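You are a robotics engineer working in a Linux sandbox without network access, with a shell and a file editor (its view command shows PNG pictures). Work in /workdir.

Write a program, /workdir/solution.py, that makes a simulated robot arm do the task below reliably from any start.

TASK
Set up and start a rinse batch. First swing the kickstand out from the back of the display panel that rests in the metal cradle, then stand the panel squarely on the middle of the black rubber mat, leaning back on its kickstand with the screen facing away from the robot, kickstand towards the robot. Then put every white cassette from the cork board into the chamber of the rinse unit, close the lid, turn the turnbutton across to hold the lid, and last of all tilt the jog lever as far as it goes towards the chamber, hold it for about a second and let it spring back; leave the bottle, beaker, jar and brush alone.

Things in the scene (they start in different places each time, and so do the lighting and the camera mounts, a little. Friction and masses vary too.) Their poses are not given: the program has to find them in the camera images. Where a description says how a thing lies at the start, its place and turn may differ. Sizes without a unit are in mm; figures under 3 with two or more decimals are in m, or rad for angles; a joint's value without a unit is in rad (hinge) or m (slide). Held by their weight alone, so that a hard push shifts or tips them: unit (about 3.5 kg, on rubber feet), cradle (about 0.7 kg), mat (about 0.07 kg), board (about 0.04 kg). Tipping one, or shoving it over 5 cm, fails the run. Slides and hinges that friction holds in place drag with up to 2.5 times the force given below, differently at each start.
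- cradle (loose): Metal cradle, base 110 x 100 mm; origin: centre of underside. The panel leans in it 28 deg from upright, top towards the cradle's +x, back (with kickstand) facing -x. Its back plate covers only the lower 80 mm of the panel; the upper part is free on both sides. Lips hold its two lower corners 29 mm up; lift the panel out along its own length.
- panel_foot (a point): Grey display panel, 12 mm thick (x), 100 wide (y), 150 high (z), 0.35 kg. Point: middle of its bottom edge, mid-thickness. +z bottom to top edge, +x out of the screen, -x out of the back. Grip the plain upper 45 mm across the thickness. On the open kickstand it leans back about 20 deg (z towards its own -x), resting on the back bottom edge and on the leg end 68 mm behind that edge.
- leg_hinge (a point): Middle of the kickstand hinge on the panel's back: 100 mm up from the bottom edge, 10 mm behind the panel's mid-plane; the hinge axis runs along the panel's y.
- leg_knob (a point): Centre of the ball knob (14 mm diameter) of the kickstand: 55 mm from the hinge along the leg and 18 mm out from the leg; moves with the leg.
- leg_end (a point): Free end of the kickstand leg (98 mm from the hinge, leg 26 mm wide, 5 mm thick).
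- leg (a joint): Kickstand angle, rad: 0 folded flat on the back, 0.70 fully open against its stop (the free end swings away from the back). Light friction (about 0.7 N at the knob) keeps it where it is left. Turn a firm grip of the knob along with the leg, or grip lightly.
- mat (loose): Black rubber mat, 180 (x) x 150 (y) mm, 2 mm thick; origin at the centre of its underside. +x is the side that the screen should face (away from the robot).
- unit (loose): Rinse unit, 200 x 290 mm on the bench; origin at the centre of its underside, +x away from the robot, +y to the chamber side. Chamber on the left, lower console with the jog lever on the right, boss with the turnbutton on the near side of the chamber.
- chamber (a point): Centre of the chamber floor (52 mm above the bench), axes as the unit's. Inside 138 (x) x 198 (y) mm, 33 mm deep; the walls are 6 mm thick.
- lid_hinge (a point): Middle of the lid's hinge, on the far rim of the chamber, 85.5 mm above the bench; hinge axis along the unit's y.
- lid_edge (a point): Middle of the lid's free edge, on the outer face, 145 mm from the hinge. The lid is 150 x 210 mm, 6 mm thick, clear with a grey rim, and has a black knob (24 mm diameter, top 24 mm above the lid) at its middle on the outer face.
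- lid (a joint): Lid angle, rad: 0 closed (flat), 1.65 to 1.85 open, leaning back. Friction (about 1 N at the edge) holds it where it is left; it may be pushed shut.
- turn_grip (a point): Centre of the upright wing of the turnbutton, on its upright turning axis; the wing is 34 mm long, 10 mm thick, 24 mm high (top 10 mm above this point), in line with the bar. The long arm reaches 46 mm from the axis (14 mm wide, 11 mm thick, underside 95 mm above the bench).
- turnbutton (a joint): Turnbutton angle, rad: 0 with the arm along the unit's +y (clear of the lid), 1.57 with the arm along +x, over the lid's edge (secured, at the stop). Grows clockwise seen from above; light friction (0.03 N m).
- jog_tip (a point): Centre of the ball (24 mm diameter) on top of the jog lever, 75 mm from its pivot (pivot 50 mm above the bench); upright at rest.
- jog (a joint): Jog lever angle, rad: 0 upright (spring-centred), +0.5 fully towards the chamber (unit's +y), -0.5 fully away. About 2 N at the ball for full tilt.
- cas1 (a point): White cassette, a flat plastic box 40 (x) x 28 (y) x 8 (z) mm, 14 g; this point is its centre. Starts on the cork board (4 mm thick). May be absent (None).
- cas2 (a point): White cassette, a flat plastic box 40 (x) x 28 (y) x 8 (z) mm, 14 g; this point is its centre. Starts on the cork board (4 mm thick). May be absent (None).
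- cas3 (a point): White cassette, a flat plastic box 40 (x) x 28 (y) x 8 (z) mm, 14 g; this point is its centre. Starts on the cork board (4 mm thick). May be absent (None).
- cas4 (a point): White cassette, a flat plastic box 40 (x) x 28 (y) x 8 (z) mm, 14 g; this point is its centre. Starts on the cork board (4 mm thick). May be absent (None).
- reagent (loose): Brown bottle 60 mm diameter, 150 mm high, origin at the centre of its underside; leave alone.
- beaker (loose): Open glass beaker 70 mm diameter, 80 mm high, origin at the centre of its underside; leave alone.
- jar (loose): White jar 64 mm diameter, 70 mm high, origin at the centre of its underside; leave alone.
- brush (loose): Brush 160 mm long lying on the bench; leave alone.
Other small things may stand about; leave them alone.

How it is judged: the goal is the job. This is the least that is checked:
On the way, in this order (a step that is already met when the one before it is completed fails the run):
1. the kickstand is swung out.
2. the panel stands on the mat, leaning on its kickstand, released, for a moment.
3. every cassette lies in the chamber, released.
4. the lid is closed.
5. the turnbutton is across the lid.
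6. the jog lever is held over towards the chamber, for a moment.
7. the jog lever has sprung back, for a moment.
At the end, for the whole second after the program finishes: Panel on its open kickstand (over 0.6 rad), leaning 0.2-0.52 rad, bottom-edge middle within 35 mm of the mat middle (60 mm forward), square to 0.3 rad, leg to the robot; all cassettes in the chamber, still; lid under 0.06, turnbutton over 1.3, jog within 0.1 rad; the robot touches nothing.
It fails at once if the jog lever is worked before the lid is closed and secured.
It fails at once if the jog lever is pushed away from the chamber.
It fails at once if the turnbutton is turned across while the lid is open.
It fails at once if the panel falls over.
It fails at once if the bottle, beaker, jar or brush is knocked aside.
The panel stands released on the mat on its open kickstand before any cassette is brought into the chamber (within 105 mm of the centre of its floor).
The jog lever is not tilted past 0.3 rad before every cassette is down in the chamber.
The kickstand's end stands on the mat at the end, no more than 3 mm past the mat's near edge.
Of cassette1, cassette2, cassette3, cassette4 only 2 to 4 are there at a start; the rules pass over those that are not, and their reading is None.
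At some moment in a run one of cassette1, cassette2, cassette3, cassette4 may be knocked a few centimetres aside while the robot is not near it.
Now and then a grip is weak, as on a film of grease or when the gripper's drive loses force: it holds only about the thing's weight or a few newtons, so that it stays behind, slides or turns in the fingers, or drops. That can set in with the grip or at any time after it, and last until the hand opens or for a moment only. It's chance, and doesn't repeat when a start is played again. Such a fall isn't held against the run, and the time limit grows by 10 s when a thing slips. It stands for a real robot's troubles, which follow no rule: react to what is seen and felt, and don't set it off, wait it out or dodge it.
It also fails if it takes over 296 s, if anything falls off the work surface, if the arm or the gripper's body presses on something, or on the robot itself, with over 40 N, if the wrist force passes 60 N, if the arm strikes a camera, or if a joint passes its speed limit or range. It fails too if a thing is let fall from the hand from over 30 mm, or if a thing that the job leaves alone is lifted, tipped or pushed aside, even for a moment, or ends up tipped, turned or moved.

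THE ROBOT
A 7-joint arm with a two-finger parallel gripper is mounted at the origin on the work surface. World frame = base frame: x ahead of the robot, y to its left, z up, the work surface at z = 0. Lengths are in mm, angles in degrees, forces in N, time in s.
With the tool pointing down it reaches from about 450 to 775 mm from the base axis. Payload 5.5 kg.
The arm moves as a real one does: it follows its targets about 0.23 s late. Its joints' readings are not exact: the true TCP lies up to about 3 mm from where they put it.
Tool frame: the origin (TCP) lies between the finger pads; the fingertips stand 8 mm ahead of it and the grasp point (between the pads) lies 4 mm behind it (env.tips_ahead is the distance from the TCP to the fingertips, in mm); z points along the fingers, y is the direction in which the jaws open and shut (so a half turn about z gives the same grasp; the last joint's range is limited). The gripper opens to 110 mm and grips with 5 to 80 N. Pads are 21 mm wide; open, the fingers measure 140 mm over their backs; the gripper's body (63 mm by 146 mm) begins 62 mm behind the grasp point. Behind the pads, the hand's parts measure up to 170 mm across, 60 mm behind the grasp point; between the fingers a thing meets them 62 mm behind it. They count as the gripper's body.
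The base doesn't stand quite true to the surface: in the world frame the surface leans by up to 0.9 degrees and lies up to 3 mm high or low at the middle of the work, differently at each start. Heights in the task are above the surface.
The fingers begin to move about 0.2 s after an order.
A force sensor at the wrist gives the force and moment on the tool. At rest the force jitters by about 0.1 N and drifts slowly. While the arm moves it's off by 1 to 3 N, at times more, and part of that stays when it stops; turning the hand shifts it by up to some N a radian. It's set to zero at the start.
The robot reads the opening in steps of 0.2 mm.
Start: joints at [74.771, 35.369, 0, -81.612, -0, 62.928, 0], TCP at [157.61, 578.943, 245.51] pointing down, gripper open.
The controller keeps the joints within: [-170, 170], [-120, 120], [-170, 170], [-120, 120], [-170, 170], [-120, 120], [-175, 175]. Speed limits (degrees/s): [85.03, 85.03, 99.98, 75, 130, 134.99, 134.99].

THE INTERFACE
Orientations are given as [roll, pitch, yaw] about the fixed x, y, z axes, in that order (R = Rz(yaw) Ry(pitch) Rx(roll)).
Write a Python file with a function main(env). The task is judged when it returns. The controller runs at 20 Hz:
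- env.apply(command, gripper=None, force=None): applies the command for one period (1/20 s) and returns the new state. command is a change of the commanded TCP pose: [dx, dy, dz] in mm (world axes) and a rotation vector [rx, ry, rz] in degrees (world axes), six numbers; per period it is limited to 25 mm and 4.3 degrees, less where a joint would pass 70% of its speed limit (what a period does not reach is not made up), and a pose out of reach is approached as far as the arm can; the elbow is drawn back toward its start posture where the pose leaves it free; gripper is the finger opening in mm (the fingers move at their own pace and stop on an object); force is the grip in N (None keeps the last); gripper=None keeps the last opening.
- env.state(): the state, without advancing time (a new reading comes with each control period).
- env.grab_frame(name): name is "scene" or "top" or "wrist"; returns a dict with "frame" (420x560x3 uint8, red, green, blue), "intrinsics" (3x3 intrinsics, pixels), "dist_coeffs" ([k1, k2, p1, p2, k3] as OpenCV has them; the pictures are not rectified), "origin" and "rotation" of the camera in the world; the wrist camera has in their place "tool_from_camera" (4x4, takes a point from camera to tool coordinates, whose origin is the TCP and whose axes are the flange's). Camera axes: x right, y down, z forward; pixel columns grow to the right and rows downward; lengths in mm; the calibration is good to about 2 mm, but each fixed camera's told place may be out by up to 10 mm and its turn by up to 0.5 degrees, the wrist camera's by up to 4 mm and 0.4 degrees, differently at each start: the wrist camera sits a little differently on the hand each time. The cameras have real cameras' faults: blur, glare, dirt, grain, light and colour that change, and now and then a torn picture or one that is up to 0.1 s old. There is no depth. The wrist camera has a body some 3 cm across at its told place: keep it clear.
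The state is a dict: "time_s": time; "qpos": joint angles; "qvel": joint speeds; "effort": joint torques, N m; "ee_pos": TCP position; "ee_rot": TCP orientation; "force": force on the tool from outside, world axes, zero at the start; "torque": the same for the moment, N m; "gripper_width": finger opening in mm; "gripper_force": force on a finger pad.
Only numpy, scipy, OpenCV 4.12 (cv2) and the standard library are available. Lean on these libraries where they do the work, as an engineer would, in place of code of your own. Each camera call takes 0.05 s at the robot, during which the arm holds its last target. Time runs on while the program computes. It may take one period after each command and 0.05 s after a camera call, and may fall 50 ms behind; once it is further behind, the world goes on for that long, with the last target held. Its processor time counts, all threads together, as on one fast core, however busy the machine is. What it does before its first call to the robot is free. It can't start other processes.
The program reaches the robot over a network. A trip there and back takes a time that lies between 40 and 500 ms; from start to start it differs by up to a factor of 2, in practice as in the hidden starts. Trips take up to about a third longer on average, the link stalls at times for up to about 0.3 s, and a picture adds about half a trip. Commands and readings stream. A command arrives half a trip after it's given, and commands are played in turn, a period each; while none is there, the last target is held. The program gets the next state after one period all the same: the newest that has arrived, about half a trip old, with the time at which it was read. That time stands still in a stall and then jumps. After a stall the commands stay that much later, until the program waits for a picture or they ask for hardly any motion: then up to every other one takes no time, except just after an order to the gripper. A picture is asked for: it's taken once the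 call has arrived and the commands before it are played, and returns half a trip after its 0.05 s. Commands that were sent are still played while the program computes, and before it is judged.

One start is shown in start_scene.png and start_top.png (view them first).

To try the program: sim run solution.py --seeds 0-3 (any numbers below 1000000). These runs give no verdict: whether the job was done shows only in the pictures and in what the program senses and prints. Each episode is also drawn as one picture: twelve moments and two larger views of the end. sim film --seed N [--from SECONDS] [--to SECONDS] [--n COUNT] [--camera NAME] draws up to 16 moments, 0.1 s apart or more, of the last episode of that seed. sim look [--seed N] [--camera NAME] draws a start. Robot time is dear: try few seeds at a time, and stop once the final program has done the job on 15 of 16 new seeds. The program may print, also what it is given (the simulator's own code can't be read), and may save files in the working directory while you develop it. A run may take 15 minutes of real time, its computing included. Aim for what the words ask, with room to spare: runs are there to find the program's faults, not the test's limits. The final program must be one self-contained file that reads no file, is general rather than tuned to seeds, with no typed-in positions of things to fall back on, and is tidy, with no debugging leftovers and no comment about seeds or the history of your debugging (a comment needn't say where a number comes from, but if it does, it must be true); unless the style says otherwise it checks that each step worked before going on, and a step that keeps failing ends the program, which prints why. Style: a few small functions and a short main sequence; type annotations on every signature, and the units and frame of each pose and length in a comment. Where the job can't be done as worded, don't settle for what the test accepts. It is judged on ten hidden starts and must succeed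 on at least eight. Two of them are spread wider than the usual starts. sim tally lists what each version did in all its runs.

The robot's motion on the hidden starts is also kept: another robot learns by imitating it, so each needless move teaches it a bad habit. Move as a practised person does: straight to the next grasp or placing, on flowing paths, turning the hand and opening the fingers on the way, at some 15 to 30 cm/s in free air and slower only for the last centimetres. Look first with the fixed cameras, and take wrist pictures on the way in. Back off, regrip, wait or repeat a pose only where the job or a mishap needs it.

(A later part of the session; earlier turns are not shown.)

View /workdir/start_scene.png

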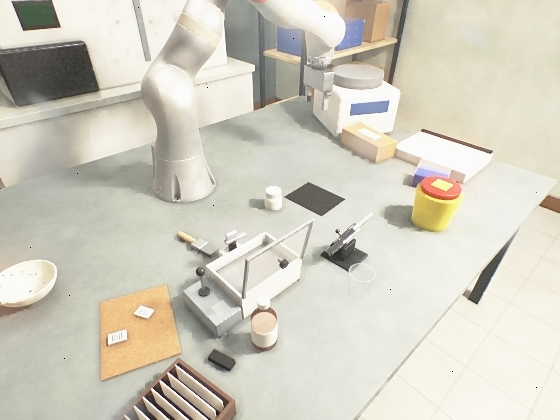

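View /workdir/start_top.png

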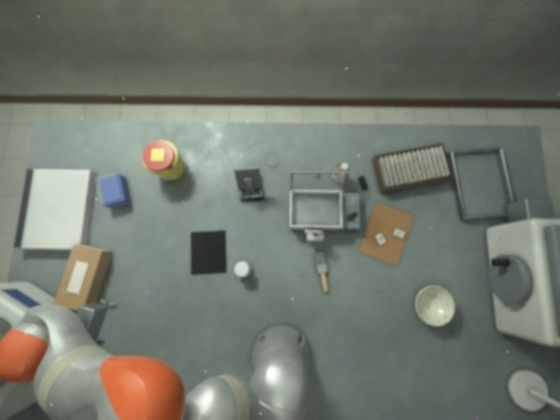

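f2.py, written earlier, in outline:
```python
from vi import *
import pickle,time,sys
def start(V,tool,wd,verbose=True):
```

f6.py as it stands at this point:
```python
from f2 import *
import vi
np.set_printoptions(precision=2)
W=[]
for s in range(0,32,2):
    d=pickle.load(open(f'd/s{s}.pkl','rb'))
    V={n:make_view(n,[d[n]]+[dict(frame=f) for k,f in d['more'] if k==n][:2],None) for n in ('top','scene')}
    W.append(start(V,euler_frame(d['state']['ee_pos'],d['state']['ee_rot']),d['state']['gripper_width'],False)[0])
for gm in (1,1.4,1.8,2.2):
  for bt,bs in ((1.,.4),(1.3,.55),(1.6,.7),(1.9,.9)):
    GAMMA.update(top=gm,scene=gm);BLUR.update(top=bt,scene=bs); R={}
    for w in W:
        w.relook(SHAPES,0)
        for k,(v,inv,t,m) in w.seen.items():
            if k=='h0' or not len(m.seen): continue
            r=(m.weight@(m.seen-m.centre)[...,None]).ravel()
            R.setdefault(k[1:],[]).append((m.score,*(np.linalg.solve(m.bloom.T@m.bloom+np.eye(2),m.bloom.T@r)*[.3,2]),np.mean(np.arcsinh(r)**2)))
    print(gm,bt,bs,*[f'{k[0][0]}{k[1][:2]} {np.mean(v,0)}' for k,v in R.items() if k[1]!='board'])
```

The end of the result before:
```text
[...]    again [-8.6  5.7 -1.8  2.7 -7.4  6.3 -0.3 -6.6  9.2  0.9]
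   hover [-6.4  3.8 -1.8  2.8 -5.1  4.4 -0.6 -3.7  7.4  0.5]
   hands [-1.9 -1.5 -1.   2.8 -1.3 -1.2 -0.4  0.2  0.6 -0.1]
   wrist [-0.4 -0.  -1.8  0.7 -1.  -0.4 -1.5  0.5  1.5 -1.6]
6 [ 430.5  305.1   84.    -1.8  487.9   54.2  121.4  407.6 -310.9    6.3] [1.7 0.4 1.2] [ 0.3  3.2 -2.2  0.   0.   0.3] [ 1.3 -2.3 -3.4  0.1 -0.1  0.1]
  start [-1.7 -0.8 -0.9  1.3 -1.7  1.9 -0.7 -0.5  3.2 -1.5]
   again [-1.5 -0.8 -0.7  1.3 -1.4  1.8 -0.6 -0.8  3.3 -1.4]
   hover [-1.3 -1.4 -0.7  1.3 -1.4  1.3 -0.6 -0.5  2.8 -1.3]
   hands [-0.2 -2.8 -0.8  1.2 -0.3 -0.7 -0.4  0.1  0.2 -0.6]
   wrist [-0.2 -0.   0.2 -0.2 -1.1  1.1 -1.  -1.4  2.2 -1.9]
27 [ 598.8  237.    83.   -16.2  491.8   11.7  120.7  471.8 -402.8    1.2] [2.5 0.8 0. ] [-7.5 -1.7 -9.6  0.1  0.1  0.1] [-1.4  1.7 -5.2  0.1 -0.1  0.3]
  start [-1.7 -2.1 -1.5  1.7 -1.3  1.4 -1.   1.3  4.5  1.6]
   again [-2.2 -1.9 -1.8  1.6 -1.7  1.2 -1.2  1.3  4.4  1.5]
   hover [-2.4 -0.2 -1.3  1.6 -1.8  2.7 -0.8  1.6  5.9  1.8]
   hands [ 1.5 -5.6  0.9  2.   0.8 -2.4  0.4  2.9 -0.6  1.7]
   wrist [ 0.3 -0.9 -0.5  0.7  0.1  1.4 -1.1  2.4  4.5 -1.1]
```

```bash
cd /workdir; cat > f7.py <<'E'
from f2 import *
def spots(w,view,height,centre,half,thr=.1):
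    img=np.log(view.image[...,2]+15); n=int(half/2); out=[]
    C=np.linalg.inv(w.camera(view))@w.bench()
    for yaw in range(0,180,10):
        F=frame((*centre,height),(0,0,yaw))@frame((-2*n,-2*n,0))
        H=view.K@(C@F)[:3,[0,1,3]]@np.diag([2,2,1.])
        m=cv2.warpPerspective(img,H,(2*n+1,2*n+1),flags=cv2.INTER_LINEAR|cv2.WARP_INVERSE_MAP,borderMode=cv2.BORDER_REPLICATE)
        def mean(size,offs):
            b=cv2.blur(m,size); return [np.roll(b,o,(1,0)) for o in offs]
        q=mean((9,7),[(a,b) for a in(-5,5) for b in(-3,3)])
        a,b=mean((3,13),[(-13,0),(13,0)]);c,d=mean((19,3),[(0,-10),(0,10)])
        second=np.maximum(np.minimum(np.maximum(a,b),np.maximum(c,d)),np.maximum(np.minimum(a,b),np.minimum(c,d)))
        sc=(np.min(q,0)+np.mean(q,0))/2-.7*second-.3*(a+b+c+d)/4
        sc[:16]=sc[-16:]=0;sc[:,:16]=sc[:,-16:]=0
        for v,u in np.argwhere((sc>thr)&(sc==cv2.dilate(sc,np.ones((5,5))))):
            out.append((sc[v,u],*at(F,(2*u,2*v,0))[:2],yaw))
    res=[]
    for s in sorted(out,reverse=True):
        if all(np.hypot(s[1]-r[1],s[2]-r[2])>25 for r in res): res.append(s)
    return np.array(res)
np.set_printoptions(precision=2)
ims=[]
def show(w,v,s):
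    t=time.time();S=spots(w,v,8.5,w.x['board'][:2],230); t=time.time()-t
    b=w.x['board'];xs,ys=np.arange(b[0]+160,b[0]-160,-1),np.arange(b[1]+160,b[1]-160,-1)
    im=ortho(v,w.camera(v),w.bench()@frame((0,0,8.5)),xs,ys,lambda i:i)[...,::-1]; im=np.ascontiguousarray(np.clip(im*220/np.percentile(im,99),0,255).astype('u1'))
    for sc,x,y,a in S:
        p=at(frame((x,y,0),(0,0,a)),[(20,14,0),(20,-14,0),(-20,-14,0),(-20,14,0)]); p=np.c_[ys[0]-p[:,1],xs[0]-p[:,0]].round().astype('i4')
        cv2.polylines(im,[p],True,(0,0,255)); cv2.putText(im,'%.2f'%sc,p.min(0),0,.5,(255,0,0),1)
    ims.append(cv2.resize(im,(250,250),interpolation=cv2.INTER_AREA)); return t
for s in list(range(0,30))+[124]:
    if s<100:
        d=pickle.load(open(f'd/s{s}.pkl','rb')); V={n:make_view(n,[d[n]],None) for n in ('top','scene')}
    else: P=pickle.load(open('d/e24.pkl','rb'))[1]; d=P[0]; V={n:make_view(n,[d[n]],None) for n in ('top','scene')}
    w,_=start(V,euler_frame(d['state']['ee_pos'],d['state']['ee_rot']),d['state']['gripper_width'],False)
    if s>100: V={n:make_view(n,[P[10][n]],None) for n in ('top','scene')}
    t=show(w,V['scene'],s);show(w,V['top'],s)
print(t);sheet(ims,8)
E
OMP_NUM_THREADS=1 python3 f7.py
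```

View /workdir/pics/z.png

```text
0.031127452850341797
```

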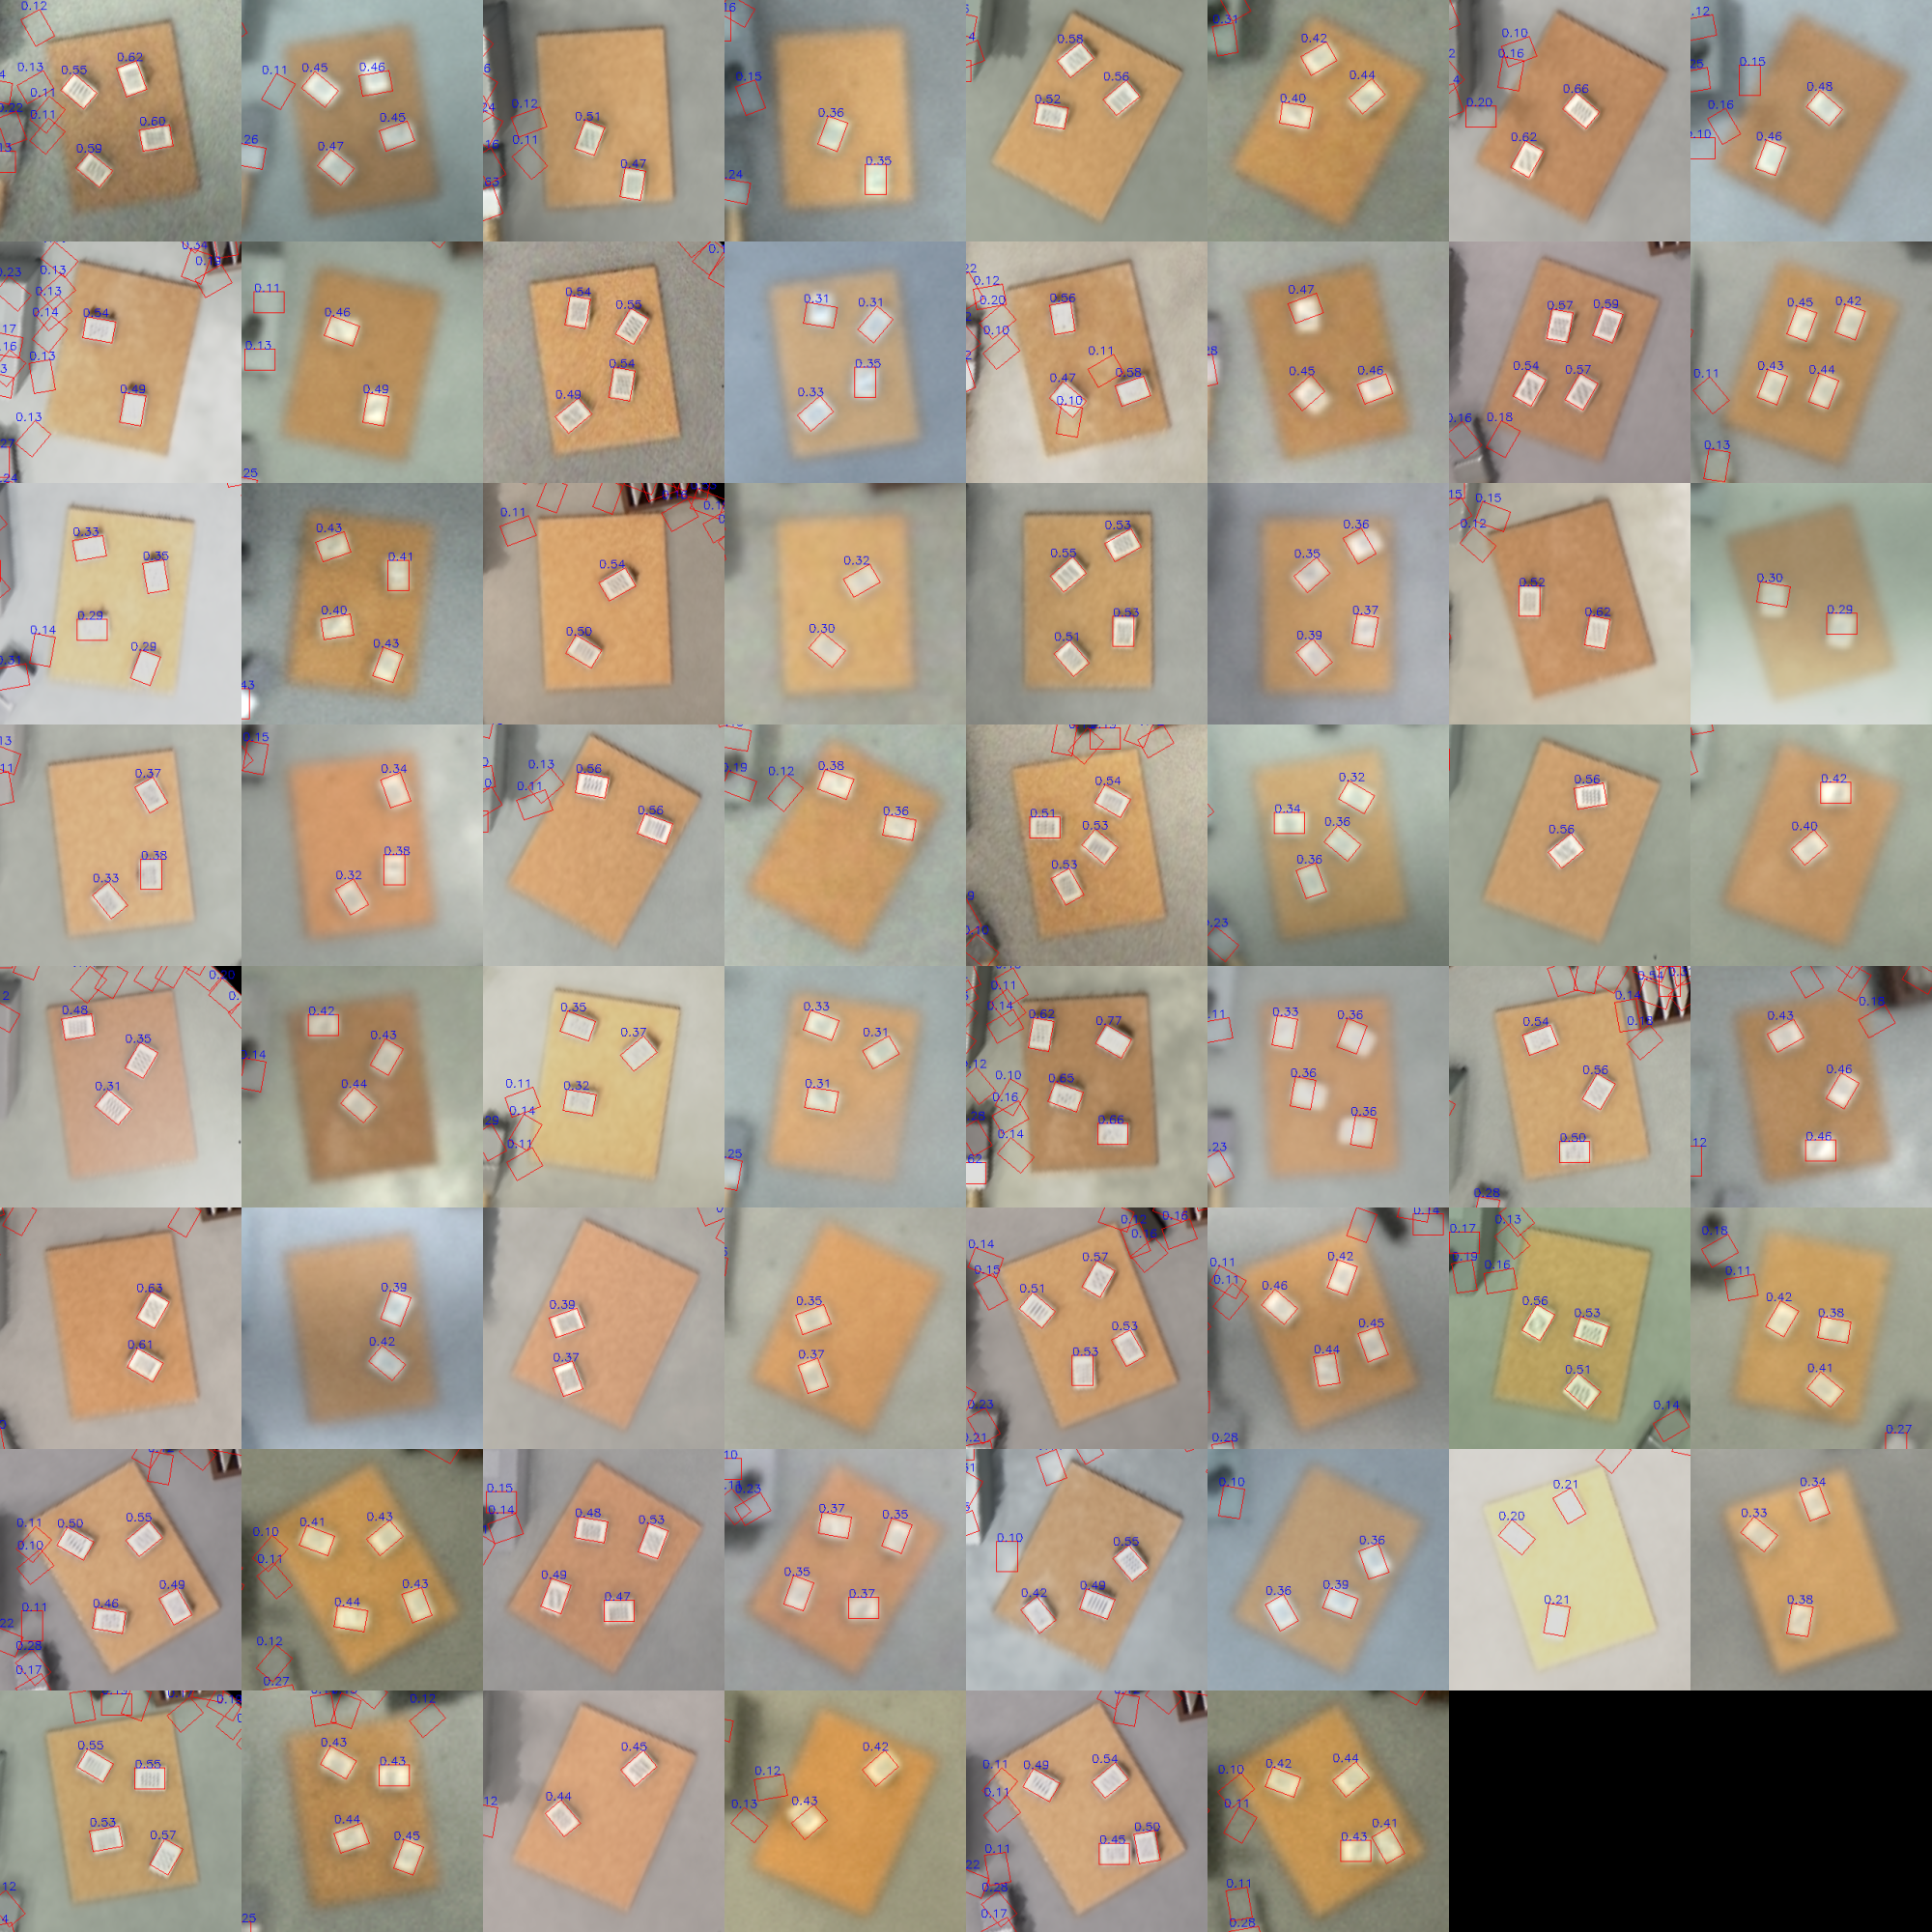

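```bash
cd /workdir; cat > solution.py <<'E'
"""Set up and start a rinse batch.

Lengths are in mm, angles in degrees, forces in N and times in s. A Frame is a 4x4 pose, in the
world unless its comment names another frame.

The known shapes of the things and of the robot's own hand are drawn into the camera pictures and
compared with them. One least-squares fit then gives the poses of the things, the lean of the bench
and the mounting errors of the cameras. Heights that matter are finished by touch.
"""
from itertools import product
from typing import Any, Callable, Iterable, NamedTuple, Optional, Sequence

import cv2
import numpy as np
from scipy.optimize import least_squares
from scipy.spatial import ConvexHull
from scipy.spatial.transform import Rotation

Array = np.ndarray
Frame = np.ndarray
Vector = Sequence[float] | np.ndarray


class StepFailed(Exception):
    """A step of the job did not work; the message says why."""


# ---------------------------------------------------------------- geometry

def frame(pos: Vector = (0, 0, 0), turn: Vector = (0, 0, 0)) -> Frame:
    """Pose from a position (mm) and a rotation vector (degrees), both in the parent frame."""
    pose = np.eye(4)
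    pose[:3, :3] = cv2.Rodrigues(np.radians(np.asarray(turn, float)))[0]
    pose[:3, 3] = pos
    return pose


def rpy_frame(pos: Vector, rpy: Vector) -> Frame:
    """Pose from a position (mm) and roll, pitch, yaw (degrees), as the robot reports them."""
    return frame(pos, Rotation.from_euler("xyz", rpy, degrees=True).as_rotvec(degrees=True))


def at(pose: Frame, points: Any) -> Array:
    """Points given in `pose` (mm), expressed in its parent frame."""
    return np.asarray(points, float) @ pose[:3, :3].T + pose[:3, 3]


DOWN = frame(turn=(0, 180, 0))  # tool pointing down, jaws along y, wrist camera on the +x side


def hand(pos: Vector, heading: float = 0, tilt: float = 0) -> Frame:
    """Tool pose in a parent frame: TCP at `pos` (mm), turned about z by `heading`, and leaning
    towards +x by `tilt` (degrees)."""
    return frame(pos, (0, tilt, 0)) @ frame(turn=(0, 0, heading)) @ DOWN


class Part(NamedTuple):
    """A convex solid in the frame of the thing that it belongs to."""
    points: Array  # corners, mm
    planes: Array  # outward normal and offset (mm) of each face
    faceted: bool  # whether each face has a shade of its own


Shape = list[Part]


def hull(points: Array, faceted: bool = False) -> Part:
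    """The convex solid spanned by `points` (mm)."""
    return Part(points, np.unique(ConvexHull(points).equations.round(6), axis=0), faceted)


def box(x: Vector, y: Vector, z: Vector, pose: Frame = np.eye(4)) -> Part:
    """A box given by its extents (mm) along the axes of `pose`."""
    return hull(at(pose, list(product(x, y, z))), faceted=True)


def lathe(centre: Vector, profile: Iterable[tuple[float, float]]) -> Part:
    """A round solid with (radius, height) `profile` about the z axis through `centre` (mm)."""
    a = np.linspace(0, 2 * np.pi, 16, endpoint=False)
    return hull(np.vstack([np.c_[r * np.cos(a), r * np.sin(a), z + 0 * a] for r, z in profile]) + centre)


def ball(centre: Vector, radius: float) -> Part:
    """A ball (mm); the corners lie a little outside it, so that the faces follow its surface."""
    latitudes = np.radians([-70, -35, 0, 35, 70])
    return lathe(centre, 1.03 * radius * np.c_[np.cos(latitudes), np.sin(latitudes)])


def distance(points: Array, shape: Shape) -> Array:
    """A lower bound on the distance (mm) from each point to the shape, in the shape's frame."""
    return np.min([(points @ p.planes[:, :3].T + p.planes[:, 3]).max(1) for p in shape], axis=0)


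# ---------------------------------------------------------------- the things' shapes

SEAT = frame((-28.8, 0, 23), (0, 28, 0))  # the panel's foot, cradle frame
LEG_HINGE = np.array([-10.0, 0, 100])  # mm, panel frame
LEG_KNOB = np.array([-18.0, 0, -55])  # mm from the hinge with the leg flat, panel frame
LEG_FOLDED, LEG_OPEN = 2.5, 40.1  # degrees: the leg rests just off the back, and its stop

# The unit frame used here has the unit's axes and lies on the bench under the chamber's centre.
FLOOR_Z, CONSOLE_Z = 52.0, 50.0  # mm, unit frame
LID_HINGE = np.array([73.0, 0, 85.5])  # mm, unit frame
WING = np.array([-98.0, 0, 118])  # mm, unit frame: where the turnbutton is gripped
JOG_PIVOT = np.array([-31.0, -145, 50])  # mm, unit frame
JOG_LENGTH, JOG_FULL = 75.0, 28.6  # mm, degrees
BOARD_SIZE = np.array([115.0, 85, 4])  # mm, board frame: half length, half width, thickness


def on_leg(angle: float) -> Array:
    """The knob's centre (mm, panel frame) with the kickstand at `angle` (degrees)."""
    return at(frame(LEG_HINGE, (0, angle, 0)), LEG_KNOB)


def on_lid(angle: float, point: Any) -> Array:
    """A point given from the hinge of the closed lid (mm), in the unit frame at `angle` (degrees)."""
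    return at(frame(LID_HINGE, (0, angle, 0)), point)


def jog_tip(angle: float) -> Array:
    """The jog ball's centre (mm, unit frame) when tilted towards the chamber by `angle` (degrees)."""
    return at(frame(JOG_PIVOT, (-angle, 0, 0)), (0, 0, JOG_LENGTH))


CONSOLE = box((-75, 75), (-183, -105), (8, CONSOLE_Z))
LID_CORNERS = list(product((-150, 0), (-105, 105), (0, 6)))  # mm from the hinge, lid closed
OPEN_LID = [hull(np.vstack([on_lid(angle, LID_CORNERS) for angle in (94.5, 106)]))]  # wherever it leans
SHAPES: dict[str, Shape] = {  # mm, each in its own frame
    "mat": [box((-90, 90), (-75, 75), (0, 2))],
    "board": [box((-115, 115), (-85, 85), (0, 4))],
    "unit": [
        box((-75, -69), (-105, 105), (8, 85)), box((69, 75), (-105, 105), (8, 85)),
        box((-69, 69), (99, 105), (8, 85)), box((-69, 69), (-105, -99), (8, 85)),
        box((-69, 69), (-99, 99), (8, FLOOR_Z)), CONSOLE, box((-125, -75), (-32, 32), (8, 58)),
        lathe(WING, [(9, -60), (9, -23)]), box((-7, 7), (-17, 46), (-23, -12), frame(WING)),
        box((-5, 5), (-17, 17), (-12, 10), frame(WING)),
        lathe(JOG_PIVOT, [(16, 0), (16, 4)]), lathe(JOG_PIVOT, [(4, 0), (4, 70)]), ball(jog_tip(0), 12)],
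    "cradle": [
        box((-55, 55), (-50, 50), (0, 7)), box((10.5, 16.5), (-31, 31), (0, 56)),
        box((6, 10), (-50, 50), (-3, 82), SEAT), box((-13.5, 6), (-50, 50), (-6, 0), SEAT),
        box((-13.5, 6), (38, 50), (-3, 29), SEAT), box((-13.5, 6), (-50, -38), (-3, 29), SEAT),
        box((-6, 6), (-50, 50), (0, 150), SEAT), box((-12.5, -7.5), (-13, 13), (2, 100), SEAT),
        box((-13, -6), (-18, 18), (96.5, 103.5), SEAT), ball(at(SEAT, on_leg(LEG_FOLDED)), 7)],
}

FINGER, TIPS = 14.5, 8.0  # mm, tool frame: a finger's thickness, and its tip ahead of the TCP
HAND_BODY = box((-24.7, 24.7), (-71.8, 71.8), (-138.5, -69.3))
FLANGE = [lathe((0, 0, 0), [(32, -138), (32, -150)]), lathe((0, 0, 0), [(32, -150), (50, -169), (50, -215)])]


def gripper_shape(opening: float) -> Shape:
    """The gripper's body, fingers and pads (mm, tool frame)."""
    parts = [HAND_BODY]
    for side in (-1, 1):
        face, pad, back = side * (opening / 2 + np.array([0, 3.2, FINGER]))
        parts += [box((-10.5, 10.5), (pad, back), (-69.3, TIPS)), box((-10.5, 10.5), (face, pad), (-18.5, TIPS))]
    return parts


def hand_spheres(opening: float) -> Array:
    """Spheres (x, y, z, radius; mm, tool frame) that outline the fingers, body, camera and wrist."""
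    out = opening / 2 + FINGER
    fingers = product((-10.5, 10.5), (-out, out), (-60, -40, -20, 0, TIPS), [0])
    body = product(np.linspace(-32, 32, 6), np.linspace(-80, 80, 13), (-64, -100, -140), [0])
    return np.array([*fingers, *body, (-67, 6, -129, 22), (0, 0, -190, 55), (0, 0, -270, 85)], float)


# ---------------------------------------------------------------- the arm

PERIOD = 0.05  # s
FAST, NEAR, SLOW = 280.0, 110.0, 45.0  # mm/s
ACCELERATION = 800.0  # mm/s^2
PATH_SCALE = np.array([1, 1, 1, 3.8, 3.8, 3.8])  # mm of path per mm or degree
JOINT_SPEED = 0.58 * np.array([85, 85, 75, 130, 135, 135])  # degrees/s allowed to joints 1, 2, 4 to 7
SHOULDER = np.array([0, 0, 360.0])  # mm, world
UPPER_ARM, FOREARM, HAND_LENGTH = 420.0, 400.0, 275.5  # mm
REACH = (421.0, 812.0)  # mm from shoulder to wrist


def to_coords(pose: Frame) -> Array:
    """Tool pose as world x, y, z (mm), tilt about x and y, and heading (degrees). The heading is
    taken within half a turn of the arm's own, which is the last joint's range."""
    up = -pose[:3, 2]
    tilt = np.array([-up[1], up[0], 0]) * np.degrees(np.arccos(min(up[2], 1))) / max(np.hypot(*up[:2]), 1e-9)
    upright = frame(turn=-tilt) @ pose @ DOWN
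    heading, azimuth = np.degrees(np.arctan2((upright[1, 0], pose[1, 3]), (upright[0, 0], pose[0, 3])))
    return np.r_[pose[:3, 3], tilt[:2], azimuth + (heading - azimuth + 180) % 360 - 180]


def orientation(coords: Array) -> Rotation:
    """The tool's orientation in the world, for one or many rows of coordinates."""
    tilt, heading = (Rotation.from_rotvec(coords[..., 3:] * axes, degrees=True) for axes in ([1, 1, 0], [0, 0, 1]))
    return tilt * heading * Rotation.from_matrix(DOWN[:3, :3])


def reachable(pose: Frame) -> bool:
    """Whether the elbow's range allows this tool pose."""
    return REACH[0] <= np.linalg.norm(at(pose, (0, 0, -HAND_LENGTH)) - SHOULDER) <= REACH[1]


def keep_in_reach(path: Array) -> tuple[Array, Array]:
    """The path's coordinates pulled into the arm's reach, and the angles (degrees) of joints 1, 2
    and 4 to 7 along it with the elbow straight up."""
    turn = orientation(path)
    wrist = path[:, :3] - turn.apply((0, 0, HAND_LENGTH)) - SHOULDER
    wanted = np.linalg.norm(wrist, axis=1)
    span = np.clip(wanted, *REACH)
    bend = np.arccos((span ** 2 - UPPER_ARM ** 2 - FOREARM ** 2) / (2 * UPPER_ARM * FOREARM))
    swing = np.arctan2(wrist[:, 1], wrist[:, 0])
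    lift = np.arccos(wrist[:, 2] / wanted) - np.arctan2(FOREARM * np.sin(bend), UPPER_ARM + FOREARM * np.cos(bend))
    last = (Rotation.from_euler("ZY", np.c_[swing, lift + bend]).inv() * turn).as_euler("ZYZ")
    pulled = np.c_[path[:, :3] + wrist * (span / wanted - 1)[:, None], path[:, 3:]]
    return pulled, np.degrees(np.unwrap(np.c_[swing, lift, bend, last], axis=0))


class Leg(NamedTuple):
    """One straight stretch of a path."""
    goal: Array  # tool coordinates
    speed: float  # mm/s
    blend: float  # mm before and after the goal over which the corner is rounded
    opening: Optional[float]  # mm, ordered as the stretch begins


def rounded_path(start: Array, legs: list[Leg]) -> tuple[Array, Array]:
    """Closely spaced tool coordinates along the legs, and the leg that each belongs to."""
    corners = np.array([start, *(leg.goal for leg in legs)])
    lengths = np.linalg.norm(np.diff(corners, axis=0) * PATH_SCALE, axis=1) + 1e-6
    points, owner = [start], [0]
    for i, leg in enumerate(legs):
        cut = min(leg.blend, lengths[i] / 2, lengths[i + 1] / 2) if i + 1 < len(legs) else 0
        before = leg.goal + (corners[i] - leg.goal) * cut / lengths[i]
        points += list(np.linspace(points[-1], before, 4 + int(lengths[i] / 6))[1:])
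        owner += [i] * (len(points) - len(owner))
        if cut:
            after = leg.goal + (corners[i + 2] - leg.goal) * cut / lengths[i + 1]
            points += [(1 - u) ** 2 * before + 2 * u * (1 - u) * leg.goal + u * u * after for u in np.arange(1, 9) / 8]
            owner += [i] * 4 + [i + 1] * 4
    distinct = np.r_[True, np.abs(np.diff(points, axis=0)).max(1) > 1e-7]
    return np.array(points)[distinct], np.array(owner)[distinct]


def timed_path(start: Array, legs: list[Leg]) -> list[tuple[Array, Leg]]:
    """Tool coordinates for each control period, within the limits on speed and acceleration."""
    path, owner = rounded_path(start, legs)
    if len(path) < 3:
        return [(legs[-1].goal, legs[-1])]
    path, joints = keep_in_reach(path)
    steps = np.diff(path, axis=0) * PATH_SCALE
    lengths = np.linalg.norm(steps, axis=1) + 1e-9
    by_joints = lengths / (np.abs(np.diff(joints, axis=0)) / JOINT_SPEED + 1e-9).max(1)
    limit = np.minimum([legs[i].speed for i in owner[1:]], by_joints)
    curvature = np.linalg.norm(np.diff(steps / lengths[:, None], axis=0), axis=1) / lengths[1:] + 1e-9
    speed = np.r_[0, np.min([limit[1:], limit[:-1], np.sqrt(1.5 * ACCELERATION / curvature)], axis=0), 0]
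    run = np.r_[0, np.cumsum(lengths)]
    speed = np.sqrt((speed ** 2 + 2 * ACCELERATION * np.abs(run[:, None] - run)).min(1))
    times = np.r_[0, np.cumsum(2 * lengths / (speed[1:] + speed[:-1]))]
    ticks = np.minimum(np.arange(PERIOD, times[-1] + PERIOD, PERIOD), times[-1])
    samples = np.column_stack([np.interp(ticks, times, column) for column in path.T])
    return [(sample, legs[owner[i]]) for sample, i in zip(samples, np.searchsorted(times, ticks))]


class Arm:
    """Streams smooth moves to the robot and keeps track of the commanded pose."""

    def __init__(self, env: Any) -> None:
        self.env = env
        self.state = env.state()
        self.coords = to_coords(self.tool())  # as commanded
        self.opening = self.width()  # mm, as commanded
        self.grip = 10.0  # N
        self.legs: list[Leg] = []

    def tool(self) -> Frame:
        """The measured tool pose."""
        return rpy_frame(self.state["ee_pos"], self.state["ee_rot"])

    def width(self) -> float:
        """The measured opening, mm."""
        return self.state["gripper_width"]

    def step(self, coords: Array) -> None:
        """Command these tool coordinates for one period."""
        turn = (orientation(coords) * orientation(self.coords).inv()).as_rotvec(degrees=True)
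        self.state = self.env.apply(np.r_[coords[:3] - self.coords[:3], turn], self.opening, self.grip)
        self.coords = coords

    def wait(self, seconds: float, until: Callable[[], bool] = lambda: False) -> bool:
        """Hold the pose for that long, or until the condition holds (then True)."""
        for _ in range(round(seconds / PERIOD)):
            if until():
                return True
            self.step(self.coords)
        return False

    def settle(self) -> None:
        """Let the arm catch up with its target."""
        self.wait(1.2, lambda: np.abs((to_coords(self.tool()) - self.coords) * PATH_SCALE).max() < 0.6)

    def via(self, pose: Frame, speed: float = FAST, blend: float = 50, opening: Optional[float] = None) -> None:
        """Add a tool pose that the next move passes without stopping (mm/s, mm, mm)."""
        self.legs.append(Leg(to_coords(pose), speed, blend, opening))

    def move(self, pose: Frame, speed: float = FAST, opening: Optional[float] = None,
             until: Callable[[], bool] = lambda: False) -> bool:
        """Move to a tool pose (mm/s, mm). If the condition comes true, stop there and return True."""
        self.via(pose, speed, opening=opening)
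        legs, self.legs = self.legs, []
        for coords, leg in timed_path(self.coords, legs):
            self.opening = self.opening if leg.opening is None else leg.opening
            self.step(coords)
            if until():
                return True
        return False

    def pushed(self, newtons: float) -> Callable[[], bool]:
        """A condition: the force on the tool has changed by that much from now."""
        before = self.state["force"]
        return lambda: np.linalg.norm(self.state["force"] - before) > newtons

    def recoil(self) -> None:
        """Take back the part of the command that the arm has not yet carried out."""
        reached = np.r_[self.state["ee_pos"], self.coords[3:]]
        for coords in np.linspace(self.coords, reached, 2 + int(np.linalg.norm(reached - self.coords) / 5))[1:]:
            self.step(coords)

    def touch(self, direction: Vector, depth: float) -> Optional[Array]:
        """Feel up to `depth` mm along a world direction; the TCP (mm, world) at contact, if any.
        The arm is stiff, so the command is kept less than a millimetre ahead of it."""
        direction, start, before = np.asarray(direction), self.coords[:3], self.state["force"]
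        for _ in range(160):
            if (before - self.state["force"]) @ direction > 5:
                contact = self.state["ee_pos"]
                self.step(np.r_[contact, self.coords[3:]])
                return contact
            if (self.state["ee_pos"] - start) @ direction > depth:
                break
            lead = (self.coords[:3] - self.state["ee_pos"]) @ direction
            self.step(self.coords + np.r_[direction * np.clip(0.7 - lead, 0, 0.25), 0, 0, 0])
        return None

    def holds(self, size: float) -> bool:
        """Whether the fingers are about `size` mm apart."""
        return abs(self.width() - size) < 3

    def pinch(self, size: float, force: float) -> None:
        """Close gently, with that force (N), on a thing `size` mm wide."""
        self.grip = force
        while self.opening > size - 4:
            self.opening -= 4
            self.step(self.coords)
        self.opening = 0
        self.wait(0.15)
        self.wait(1.0, lambda: self.state["gripper_force"] > force / 2 or self.width() < size - 4)
        self.wait(0.1)

    def release(self, opening: float) -> None:
        """Open to `opening` mm, and go on as soon as the fingers are on their way."""
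        clear = min(self.width() + 4, opening - 1)
        self.opening = opening
        self.wait(1.5, lambda: self.width() > clear)


# ---------------------------------------------------------------- comparing shapes with pictures

PATCH, FINE = 8, 3  # px along a patch's side; rays along a pixel's side
BLUR = {"top": 1.25, "scene": 0.65, "wrist": 0.9}  # px
Channel = Callable[[Array], Array]


class View(NamedTuple):
    """A rectified picture."""
    camera: str
    image: Array
    intrinsics: Array  # px
    told: Frame  # the camera's pose as reported


class Match(NamedTuple):
    """Where patches of a shape were found in a view."""
    points: Array  # mm, in the shape's frame
    pixels: Array  # px
    weights: Array  # 2x2 per patch, 1/px
    slack: Array  # weighted patterns of error that say nothing about the pose: bloom and scale
    score: float  # how much of the picture the shape explains


def take_view(arm: Arm, camera: str, count: int = 1) -> View:
    """The median of `count` pictures. Wrist pictures are halved in size, and need the arm at rest."""
    shots = [arm.env.grab_frame(camera) for _ in range(count)]
    arm.state = arm.env.state()
    shot, intrinsics = shots[0], shots[0]["intrinsics"]
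    image = np.median([s["frame"] for s in shots], axis=0) if count > 1 else shot["frame"]
    image = cv2.undistort(image.astype("f4"), intrinsics, shot["dist_coeffs"])
    if camera != "wrist":
        return View(camera, image, intrinsics, rpy_frame(shot["origin"], shot["rotation"]))
    halve = np.array([[0.5, 0, -0.25], [0, 0.5, -0.25], [0, 0, 1]])
    image = cv2.resize(image, None, fx=0.5, fy=0.5, interpolation=cv2.INTER_AREA)
    return View(camera, image, halve @ intrinsics, arm.tool() @ shot["tool_from_camera"])


def project(view: View, points: Array) -> Array:
    """Pixels of points given in the camera frame (mm)."""
    scaled = points @ view.intrinsics.T
    return scaled[..., :2] / scaled[..., 2:]


def grey(image: Array) -> Array:
    """Brightness."""
    return image @ np.full(3, 1 / 3, "f4")


def log_grey(image: Array) -> Array:
    """Brightness on a scale on which contrasts do not depend on the light."""
    return np.log(grey(image) + 12)


def orange(image: Array) -> Array:
    """Red over blue, which picks out the cork."""
    return image[..., 0] - image[..., 2]


def render(view: View, parts: list[tuple[Part, Frame]], corner: Array, size: Array) -> tuple[Array, Array, list[int]]:
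    """Cast rays through a window (px) at parts posed in the camera frame. Returns each ray's face
    number (0 for none) and inverse depth (1/mm), and the first face number of each part."""
    x, y = (((corner[k] + (np.arange(size[k] * FINE) + 0.5) / FINE - 0.5 - view.intrinsics[k, 2])
             / view.intrinsics[k, k]).astype("f4") for k in (0, 1))
    faces, nearness, first = np.zeros((len(y), len(x)), int), np.zeros((len(y), len(x)), "f4"), [1]
    for part, pose in parts:
        normals = part.planes[:, :3] @ pose[:3, :3].T
        offsets = normals @ pose[:3, 3] - part.planes[:, 3]
        points = at(pose, part.points)
        outline = (project(view, np.maximum(points, (-np.inf, -np.inf, 1))) - corner + 0.5) * FINE
        (u0, v0), (u1, v1) = np.clip([outline.min(0), outline.max(0) + 1], 0, size * FINE).astype(int)
        a, b, c = (normals / offsets[:, None]).astype("f4").T[..., None, None]
        planes = a * x[u0:u1] + (b * y[v0:v1, None] + c)
        front = planes[offsets < 0]
        entry = front.min(0)
        hit = (entry > planes[offsets > 0].max(0)) & (entry > nearness[v0:v1, u0:u1])
        nearness[v0:v1, u0:u1][hit] = entry[hit]
        faces[v0:v1, u0:u1][hit] = first[-1] + (front[:, hit].argmin(0) if part.faceted else 0)
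        first.append(first[-1] + (len(front) if part.faceted else 1))
    return faces, nearness, first


def patches(image: Array) -> Array:
    """An image cut into patches, indexed by patch, pixel and channel."""
    rows, columns = image.shape[0] // PATCH, image.shape[1] // PATCH
    return image.reshape(rows, PATCH, columns, PATCH, -1).swapaxes(1, 2).reshape(rows * columns, PATCH ** 2, -1)


def align(cover: Array, keep: Array, image: Array, search: int) -> tuple[Array, Array, Array, float]:
    """Fit the kept patches of a drawing (`cover`: each face's share of each pixel) to an image that
    is `search` px larger all round, with a free shade for each face in each patch. Returns each
    patch's shift (px), its weight, the shift that blooming would cause, and the score."""
    main = np.argsort(-patches(cover)[keep].sum(1), axis=1)[:, None, :7]
    drawn, down, right = (np.take_along_axis(patches(c)[keep], main, 2) for c in (cover, *np.gradient(cover, axis=(0, 1))))
    shader = np.linalg.solve(drawn.mT @ drawn + 0.05 * np.eye(drawn.shape[2], dtype="f4"), drawn.mT)
    span = 2 * search + 1
    seen = patches(np.lib.stride_tricks.sliding_window_view(image, (span, span)))[keep]
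    seen = seen - seen.mean(1, keepdims=True)
    shades = shader @ seen
    error = seen - drawn @ shades
    noise = 1 + (0.02 * image.mean()) ** 2
    scores = np.log((seen.var(1) + noise) / (error.var(1) + noise)).sum(0)
    best = scores.argmax()
    error, down, right = error[..., [best]], down @ shades[..., [best]], right @ shades[..., [best]]
    slope = np.concatenate([-right, -down, np.hypot(right, down)], axis=2)
    slope = slope - drawn @ (shader @ slope)
    normal, pull = slope.mT @ slope, slope.mT @ error
    rest = error - slope @ np.linalg.solve(normal + 0.1 * (error.var(1)[..., None] + noise) * np.eye(3), pull)
    variance = 4 * (rest.var(1)[..., None] + noise)
    information = normal[:, :2, :2] / variance
    moves = np.linalg.solve(information + 0.02 * np.eye(2), np.concatenate([pull, normal[..., 2:]], 2)[:, :2] / variance)
    strength, axes = np.linalg.eigh(information)
    weights = np.sqrt(np.maximum(strength, 0) / (1 + strength * 0.3 ** 2))[..., None] * axes.mT
    shift = np.array([best % span, best // span]) - search + np.clip(moves[..., 0], -2, 2)
    return shift, weights, moves[..., 1], float(scores[best])


def match(view: View, shape: Shape, pose: Frame, hiding: list[tuple[Shape, Frame]], search: int,
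          channel: Channel = grey) -> Optional[Match]:
    """Find a shape within `search` px of where `pose` puts it, leaving out the patches that other
    shapes take up. All poses are in the camera frame."""
    points = at(pose, np.vstack([part.points for part in shape]))
    outline = project(view, points[points[:, 2] > 5])
    corner = np.maximum(outline.min(0) - 4, search).astype(int)
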